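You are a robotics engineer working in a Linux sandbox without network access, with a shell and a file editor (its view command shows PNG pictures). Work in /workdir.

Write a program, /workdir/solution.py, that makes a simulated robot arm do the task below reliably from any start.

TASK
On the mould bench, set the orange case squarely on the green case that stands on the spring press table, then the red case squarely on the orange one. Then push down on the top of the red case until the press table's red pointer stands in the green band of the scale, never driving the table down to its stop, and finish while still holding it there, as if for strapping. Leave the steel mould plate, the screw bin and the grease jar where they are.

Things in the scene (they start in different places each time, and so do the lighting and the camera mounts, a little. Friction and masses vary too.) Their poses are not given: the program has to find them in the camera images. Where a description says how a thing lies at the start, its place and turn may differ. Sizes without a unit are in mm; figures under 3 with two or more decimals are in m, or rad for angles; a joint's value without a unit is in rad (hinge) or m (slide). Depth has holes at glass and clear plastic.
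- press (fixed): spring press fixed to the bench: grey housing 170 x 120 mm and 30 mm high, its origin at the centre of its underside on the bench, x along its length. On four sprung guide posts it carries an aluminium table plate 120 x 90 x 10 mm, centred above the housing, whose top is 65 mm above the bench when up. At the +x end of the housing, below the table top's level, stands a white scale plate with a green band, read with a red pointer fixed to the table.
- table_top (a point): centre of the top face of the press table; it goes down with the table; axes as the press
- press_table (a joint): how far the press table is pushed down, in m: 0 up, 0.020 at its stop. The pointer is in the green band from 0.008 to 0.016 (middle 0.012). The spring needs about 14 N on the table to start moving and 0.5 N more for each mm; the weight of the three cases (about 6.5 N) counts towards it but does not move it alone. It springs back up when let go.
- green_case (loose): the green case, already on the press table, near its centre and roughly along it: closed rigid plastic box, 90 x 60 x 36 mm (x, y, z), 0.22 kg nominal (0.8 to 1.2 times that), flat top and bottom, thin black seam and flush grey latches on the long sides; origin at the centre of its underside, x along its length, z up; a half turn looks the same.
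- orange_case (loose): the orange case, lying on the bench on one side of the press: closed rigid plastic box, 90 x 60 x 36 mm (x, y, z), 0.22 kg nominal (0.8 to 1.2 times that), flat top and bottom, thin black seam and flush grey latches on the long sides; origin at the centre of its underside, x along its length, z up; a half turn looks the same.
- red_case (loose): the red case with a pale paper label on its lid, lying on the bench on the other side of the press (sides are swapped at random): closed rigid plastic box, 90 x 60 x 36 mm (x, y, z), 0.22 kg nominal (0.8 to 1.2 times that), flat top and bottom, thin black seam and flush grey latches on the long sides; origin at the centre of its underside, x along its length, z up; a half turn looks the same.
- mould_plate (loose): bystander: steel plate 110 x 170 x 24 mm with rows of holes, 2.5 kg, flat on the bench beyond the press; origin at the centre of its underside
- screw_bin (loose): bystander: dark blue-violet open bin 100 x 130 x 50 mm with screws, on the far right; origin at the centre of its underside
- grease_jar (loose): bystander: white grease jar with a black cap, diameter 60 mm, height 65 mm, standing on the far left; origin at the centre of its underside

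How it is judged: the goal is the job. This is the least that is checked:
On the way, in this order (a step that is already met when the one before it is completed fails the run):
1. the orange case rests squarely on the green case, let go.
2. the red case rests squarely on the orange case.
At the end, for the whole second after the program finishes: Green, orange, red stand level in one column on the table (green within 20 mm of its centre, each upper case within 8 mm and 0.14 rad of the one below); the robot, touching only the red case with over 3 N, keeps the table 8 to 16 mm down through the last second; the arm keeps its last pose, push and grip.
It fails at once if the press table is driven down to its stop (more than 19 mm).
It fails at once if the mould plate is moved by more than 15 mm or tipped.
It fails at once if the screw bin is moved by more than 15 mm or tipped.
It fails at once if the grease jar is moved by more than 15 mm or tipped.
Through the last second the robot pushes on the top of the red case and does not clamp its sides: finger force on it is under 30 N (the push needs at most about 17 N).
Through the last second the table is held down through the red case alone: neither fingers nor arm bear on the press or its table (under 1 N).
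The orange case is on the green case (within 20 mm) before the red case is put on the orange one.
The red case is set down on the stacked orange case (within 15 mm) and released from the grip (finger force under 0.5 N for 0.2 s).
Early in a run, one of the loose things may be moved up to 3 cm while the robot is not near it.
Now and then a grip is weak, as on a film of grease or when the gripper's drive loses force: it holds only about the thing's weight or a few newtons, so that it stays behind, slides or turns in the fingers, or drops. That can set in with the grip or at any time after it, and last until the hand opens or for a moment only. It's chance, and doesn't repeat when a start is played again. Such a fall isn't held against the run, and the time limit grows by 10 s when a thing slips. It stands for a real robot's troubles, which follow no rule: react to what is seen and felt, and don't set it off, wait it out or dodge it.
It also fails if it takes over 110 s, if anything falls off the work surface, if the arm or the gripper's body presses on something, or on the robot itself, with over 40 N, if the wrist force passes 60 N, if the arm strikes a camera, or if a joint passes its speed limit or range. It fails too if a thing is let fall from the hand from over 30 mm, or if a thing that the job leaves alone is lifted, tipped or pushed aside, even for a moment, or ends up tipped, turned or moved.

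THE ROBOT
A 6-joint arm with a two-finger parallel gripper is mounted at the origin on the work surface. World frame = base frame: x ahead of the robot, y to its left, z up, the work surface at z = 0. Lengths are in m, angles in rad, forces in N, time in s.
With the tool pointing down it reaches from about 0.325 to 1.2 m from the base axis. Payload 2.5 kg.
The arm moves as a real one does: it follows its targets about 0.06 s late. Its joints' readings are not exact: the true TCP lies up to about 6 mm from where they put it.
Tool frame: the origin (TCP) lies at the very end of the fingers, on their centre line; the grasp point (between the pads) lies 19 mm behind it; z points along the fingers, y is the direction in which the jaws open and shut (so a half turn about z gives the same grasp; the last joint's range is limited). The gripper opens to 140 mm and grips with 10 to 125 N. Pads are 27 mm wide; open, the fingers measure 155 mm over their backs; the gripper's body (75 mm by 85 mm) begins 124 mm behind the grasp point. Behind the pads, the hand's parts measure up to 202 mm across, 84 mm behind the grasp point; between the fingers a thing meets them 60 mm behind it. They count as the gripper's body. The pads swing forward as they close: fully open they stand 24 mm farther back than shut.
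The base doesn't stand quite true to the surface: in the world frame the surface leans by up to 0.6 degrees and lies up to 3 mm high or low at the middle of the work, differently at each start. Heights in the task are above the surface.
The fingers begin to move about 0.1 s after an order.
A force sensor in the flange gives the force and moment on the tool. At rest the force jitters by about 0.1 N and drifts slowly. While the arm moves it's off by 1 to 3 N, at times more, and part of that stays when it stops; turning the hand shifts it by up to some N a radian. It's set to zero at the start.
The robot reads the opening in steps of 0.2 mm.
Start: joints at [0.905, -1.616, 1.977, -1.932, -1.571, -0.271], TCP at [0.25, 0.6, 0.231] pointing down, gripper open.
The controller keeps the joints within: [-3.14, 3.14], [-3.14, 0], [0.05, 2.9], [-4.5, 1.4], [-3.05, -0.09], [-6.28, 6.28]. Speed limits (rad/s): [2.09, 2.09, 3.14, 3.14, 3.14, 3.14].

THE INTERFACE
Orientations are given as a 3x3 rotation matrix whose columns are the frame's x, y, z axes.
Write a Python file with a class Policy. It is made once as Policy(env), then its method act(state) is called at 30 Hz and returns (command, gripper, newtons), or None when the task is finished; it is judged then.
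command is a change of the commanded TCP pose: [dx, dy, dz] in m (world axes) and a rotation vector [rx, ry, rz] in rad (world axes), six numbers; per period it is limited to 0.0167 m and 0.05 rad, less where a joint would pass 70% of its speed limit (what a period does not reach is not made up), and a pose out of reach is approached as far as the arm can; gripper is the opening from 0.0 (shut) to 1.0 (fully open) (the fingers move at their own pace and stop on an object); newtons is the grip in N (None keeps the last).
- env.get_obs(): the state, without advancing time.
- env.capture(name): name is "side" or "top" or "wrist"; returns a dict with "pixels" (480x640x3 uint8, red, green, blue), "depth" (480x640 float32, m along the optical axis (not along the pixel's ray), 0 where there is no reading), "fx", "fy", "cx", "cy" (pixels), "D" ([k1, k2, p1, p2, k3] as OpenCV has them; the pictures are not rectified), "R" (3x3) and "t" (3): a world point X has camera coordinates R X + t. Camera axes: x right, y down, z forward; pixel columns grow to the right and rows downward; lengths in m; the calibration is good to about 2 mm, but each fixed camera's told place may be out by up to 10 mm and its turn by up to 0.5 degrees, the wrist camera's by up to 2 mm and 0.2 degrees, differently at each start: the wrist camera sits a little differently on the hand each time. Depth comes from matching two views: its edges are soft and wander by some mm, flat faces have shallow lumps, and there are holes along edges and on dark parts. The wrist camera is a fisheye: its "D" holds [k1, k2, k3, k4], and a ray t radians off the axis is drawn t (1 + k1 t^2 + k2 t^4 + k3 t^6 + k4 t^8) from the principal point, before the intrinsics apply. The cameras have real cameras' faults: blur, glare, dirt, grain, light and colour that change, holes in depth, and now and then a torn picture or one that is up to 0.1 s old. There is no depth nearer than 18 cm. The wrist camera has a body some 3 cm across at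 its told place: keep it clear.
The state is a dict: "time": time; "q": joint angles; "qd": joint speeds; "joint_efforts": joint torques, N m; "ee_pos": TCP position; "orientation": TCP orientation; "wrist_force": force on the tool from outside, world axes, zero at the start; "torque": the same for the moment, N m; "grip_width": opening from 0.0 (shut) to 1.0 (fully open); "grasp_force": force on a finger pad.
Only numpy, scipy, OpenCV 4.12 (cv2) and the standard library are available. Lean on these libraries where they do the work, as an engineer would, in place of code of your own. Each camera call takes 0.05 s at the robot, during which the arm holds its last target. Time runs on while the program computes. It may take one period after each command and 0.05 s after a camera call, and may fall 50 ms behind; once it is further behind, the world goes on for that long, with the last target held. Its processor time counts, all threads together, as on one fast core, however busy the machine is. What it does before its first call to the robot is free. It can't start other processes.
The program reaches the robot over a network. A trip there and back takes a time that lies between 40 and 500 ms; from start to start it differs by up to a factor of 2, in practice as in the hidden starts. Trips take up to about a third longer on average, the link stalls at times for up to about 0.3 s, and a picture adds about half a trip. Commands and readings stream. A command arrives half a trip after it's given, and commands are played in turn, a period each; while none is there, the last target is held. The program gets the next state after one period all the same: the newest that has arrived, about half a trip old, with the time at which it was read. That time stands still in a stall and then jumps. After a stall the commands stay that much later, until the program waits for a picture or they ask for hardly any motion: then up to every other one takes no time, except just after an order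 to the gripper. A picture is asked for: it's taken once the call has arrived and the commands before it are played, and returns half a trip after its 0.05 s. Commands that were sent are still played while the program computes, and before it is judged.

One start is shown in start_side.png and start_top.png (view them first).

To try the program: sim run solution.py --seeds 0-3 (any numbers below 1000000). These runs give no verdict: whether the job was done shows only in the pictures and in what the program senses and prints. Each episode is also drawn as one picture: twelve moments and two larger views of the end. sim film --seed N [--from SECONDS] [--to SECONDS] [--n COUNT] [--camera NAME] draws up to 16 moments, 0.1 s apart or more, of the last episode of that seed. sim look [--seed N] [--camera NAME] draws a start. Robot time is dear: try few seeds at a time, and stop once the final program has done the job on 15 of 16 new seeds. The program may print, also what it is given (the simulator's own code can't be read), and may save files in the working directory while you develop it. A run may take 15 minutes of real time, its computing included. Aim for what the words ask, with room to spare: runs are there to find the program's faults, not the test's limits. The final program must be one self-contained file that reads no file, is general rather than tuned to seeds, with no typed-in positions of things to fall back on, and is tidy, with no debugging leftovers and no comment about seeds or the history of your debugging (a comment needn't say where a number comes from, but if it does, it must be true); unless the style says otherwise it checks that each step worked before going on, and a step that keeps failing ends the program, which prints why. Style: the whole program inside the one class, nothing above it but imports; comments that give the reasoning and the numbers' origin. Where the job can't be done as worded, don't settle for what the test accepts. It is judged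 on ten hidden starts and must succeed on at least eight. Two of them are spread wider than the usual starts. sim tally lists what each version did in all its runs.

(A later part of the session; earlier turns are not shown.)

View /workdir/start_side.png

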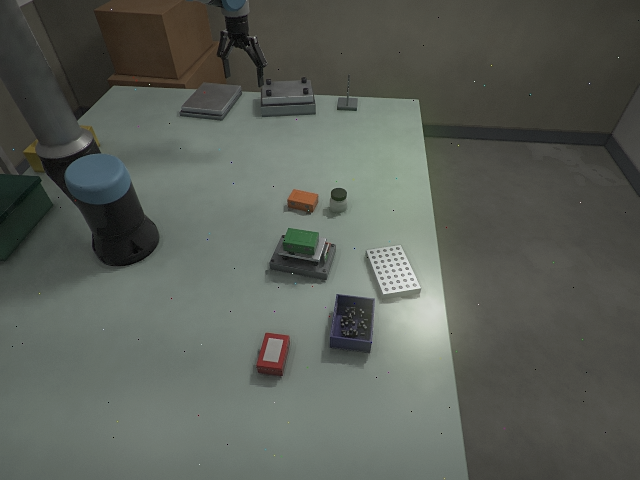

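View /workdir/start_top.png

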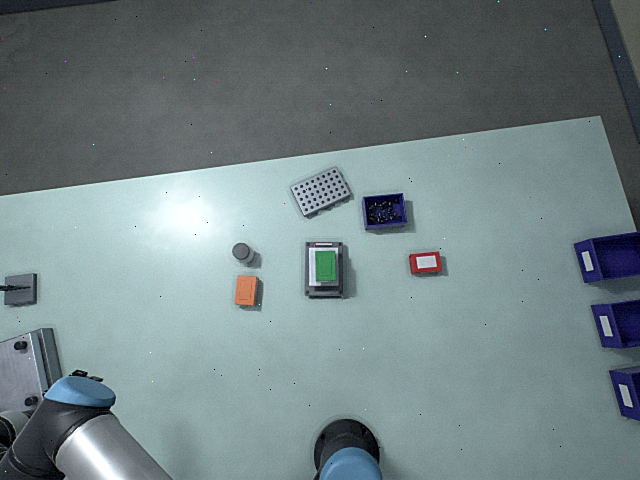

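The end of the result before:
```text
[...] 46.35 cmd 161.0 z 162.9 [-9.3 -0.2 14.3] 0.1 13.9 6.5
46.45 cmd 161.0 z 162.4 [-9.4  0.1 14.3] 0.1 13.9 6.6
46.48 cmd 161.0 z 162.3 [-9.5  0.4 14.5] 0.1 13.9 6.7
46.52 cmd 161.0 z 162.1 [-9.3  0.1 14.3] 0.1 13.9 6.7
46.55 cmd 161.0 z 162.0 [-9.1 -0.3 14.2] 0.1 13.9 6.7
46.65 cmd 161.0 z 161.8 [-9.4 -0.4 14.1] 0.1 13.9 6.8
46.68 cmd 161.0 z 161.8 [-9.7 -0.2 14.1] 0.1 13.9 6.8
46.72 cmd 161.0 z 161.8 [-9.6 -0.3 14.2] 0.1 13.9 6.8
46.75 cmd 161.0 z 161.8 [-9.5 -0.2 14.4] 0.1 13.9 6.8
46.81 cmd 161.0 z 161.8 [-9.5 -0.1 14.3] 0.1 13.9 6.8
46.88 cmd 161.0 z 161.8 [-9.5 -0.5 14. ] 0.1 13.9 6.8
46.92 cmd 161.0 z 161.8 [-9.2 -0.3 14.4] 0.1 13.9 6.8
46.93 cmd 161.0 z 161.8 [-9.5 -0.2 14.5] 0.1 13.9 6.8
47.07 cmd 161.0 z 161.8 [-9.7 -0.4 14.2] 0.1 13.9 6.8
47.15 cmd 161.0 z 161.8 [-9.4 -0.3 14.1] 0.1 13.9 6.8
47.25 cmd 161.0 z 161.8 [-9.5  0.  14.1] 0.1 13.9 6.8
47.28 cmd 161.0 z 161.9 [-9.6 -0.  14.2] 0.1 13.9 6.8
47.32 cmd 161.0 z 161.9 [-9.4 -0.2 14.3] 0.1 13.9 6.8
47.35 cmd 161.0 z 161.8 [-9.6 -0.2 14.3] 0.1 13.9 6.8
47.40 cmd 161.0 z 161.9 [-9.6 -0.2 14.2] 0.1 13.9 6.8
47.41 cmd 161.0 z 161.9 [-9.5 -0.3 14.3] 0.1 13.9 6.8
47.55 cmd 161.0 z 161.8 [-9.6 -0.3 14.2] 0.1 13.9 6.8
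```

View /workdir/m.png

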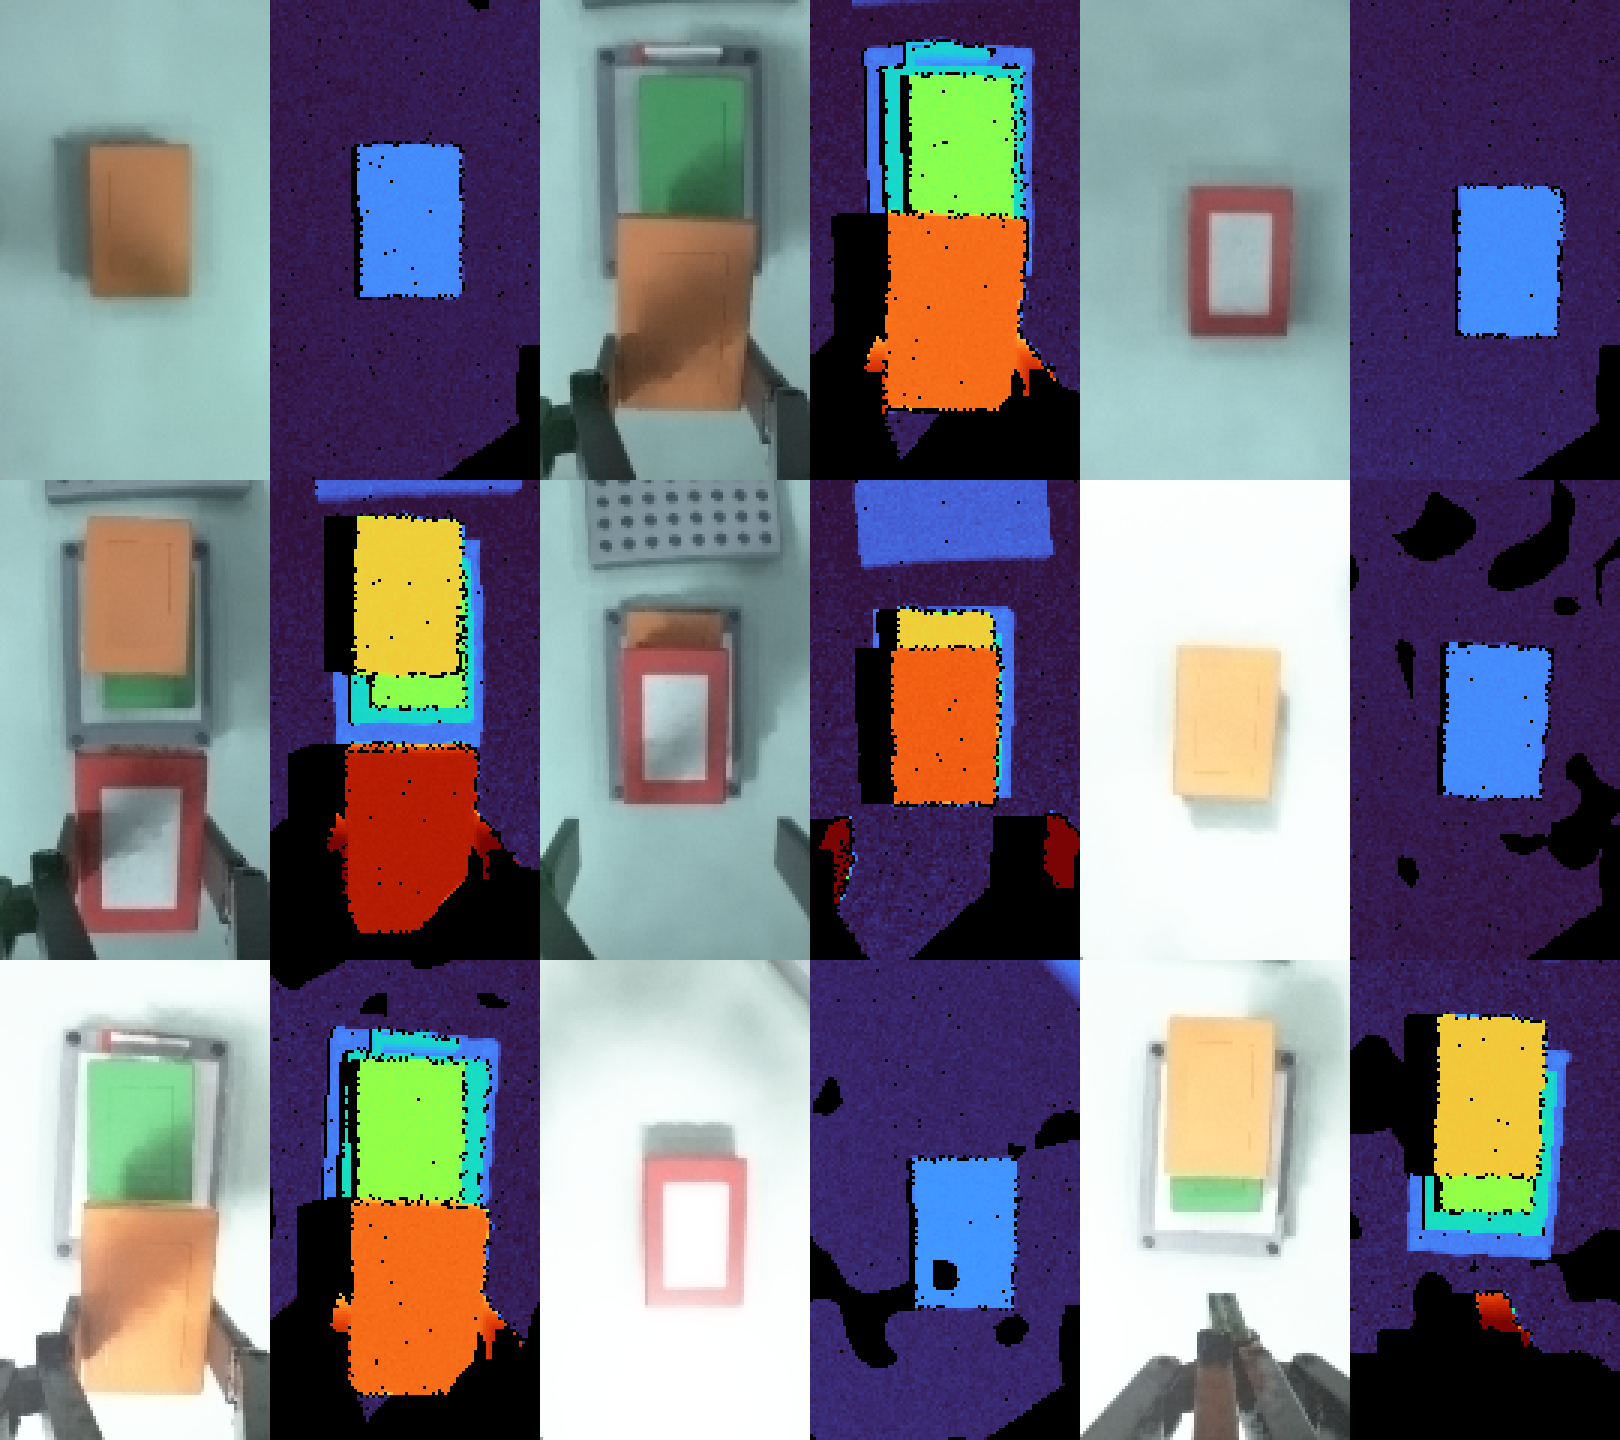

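```bash
cd /workdir; for s in $(seq 10 29); do sim look --seed $s --camera top >/dev/null; done; ls pics | head -40; python3 -c "
import cv2,numpy as np
T=[]
for s in range(10,30):
    im=cv2.imread(f'pics/look_{s}.png')[130:370,130:510]; T.append(im)
    h=cv2.cvtColor(cv2.GaussianBlur(im,(3,3),0),cv2.COLOR_BGR2HSV).astype(int); H=(h[...,0]*2+60)%360-60;S=h[...,1]
    m=((S>55)&(H<170)&(h[...,2]>50)).astype('u1'); m=cv2.morphologyEx(m,cv2.MORPH_OPEN,np.ones((2,2)))
    k,l,st,_=cv2.connectedComponentsWithStats(m)
    print(s,'bench',np.median(H),np.median(S),sorted([(int(np.median(H[l==j])),int(np.median(S[l==j])),int(st[j,4])) for j in range(1,k) if st[j,4]>100]))
cv2.imwrite('m.png',np.vstack([np.hstack(T[j:j+4]) for j in range(0,20,4)]))
"
```

View /workdir/m.png

```text
film_4_0.png
film_4_1.png
film_4_2.png
look_1.png
look_10.png
look_11.png
look_12.png
look_13.png
look_14.png
look_15.png
look_16.png
look_17.png
look_18.png
look_19.png
look_2.png
look_20.png
look_21.png
look_22.png
look_23.png
look_24.png
look_3.png
look_4.png
look_5.png
look_6.png
look_7.png
look_8.png
look_9.png
10 bench 132.0 23.0 [(4, 107, 416), (18, 178, 708), (128, 124, 630)]
11 bench 120.0 21.0 [(4, 142, 422), (20, 185, 701), (128, 128, 630)]
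12 bench 144.0 22.0 [(2, 153, 452), (16, 130, 687), (130, 138, 691)]
13 bench 0.0 0.0 [(0, 131, 399), (32, 138, 640), (130, 130, 635)]
14 bench 138.0 23.0 [(4, 112, 397), (18, 186, 691), (130, 133, 640)]
15 bench 190.0 44.0 [(-4, 140, 417), (24, 147, 621), (142, 144, 696)]
16 bench 128.0 19.0 [(4, 149, 428), (20, 177, 675), (128, 117, 651)]
17 bench 146.0 21.0 [(0, 159, 457), (22, 170, 720), (132, 141, 732)]
18 bench 112.0 25.0 [(7, 151, 440), (18, 167, 739), (76, 73, 191), (124, 129, 619)]
19 bench 78.0 37.0 [(10, 127, 523), (22, 208, 771), (36, 69, 6779), (120, 146, 690)]
20 bench 138.0 19.0 [(2, 142, 441), (16, 148, 625), (130, 107, 572)]
21 bench 196.0 50.0 [(-6, 150, 382), (22, 153, 592), (144, 153, 639)]
22 bench 124.0 24.0 [(4, 150, 468), (20, 172, 713), (128, 138, 658)]
23 bench 120.0 21.0 [(2, 149, 452), (20, 176, 672), (128, 132, 601)]
24 bench 64.0 47.0 [(18, 126, 790), (21, 190, 1016), (44, 72, 6285), (52, 63, 507), (112, 138, 1046)]
[ WARN:0@0.194] global loadsave.cpp:275 findDecoder imread_('pics/look_25.png'): can't open/read file: check file path/integrity
Traceback (most recent call last):
  File "<string>", line 5, in <module>
    im=cv2.imread(f'pics/look_{s}.png')[130:370,130:510]; T.append(im)
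       ~~~~~~~~~~~~~~~~~~~~~~~~~~~~~~~~^^^^^^^^^^^^^^^^^
TypeError: 'NoneType' object is not subscriptable
```

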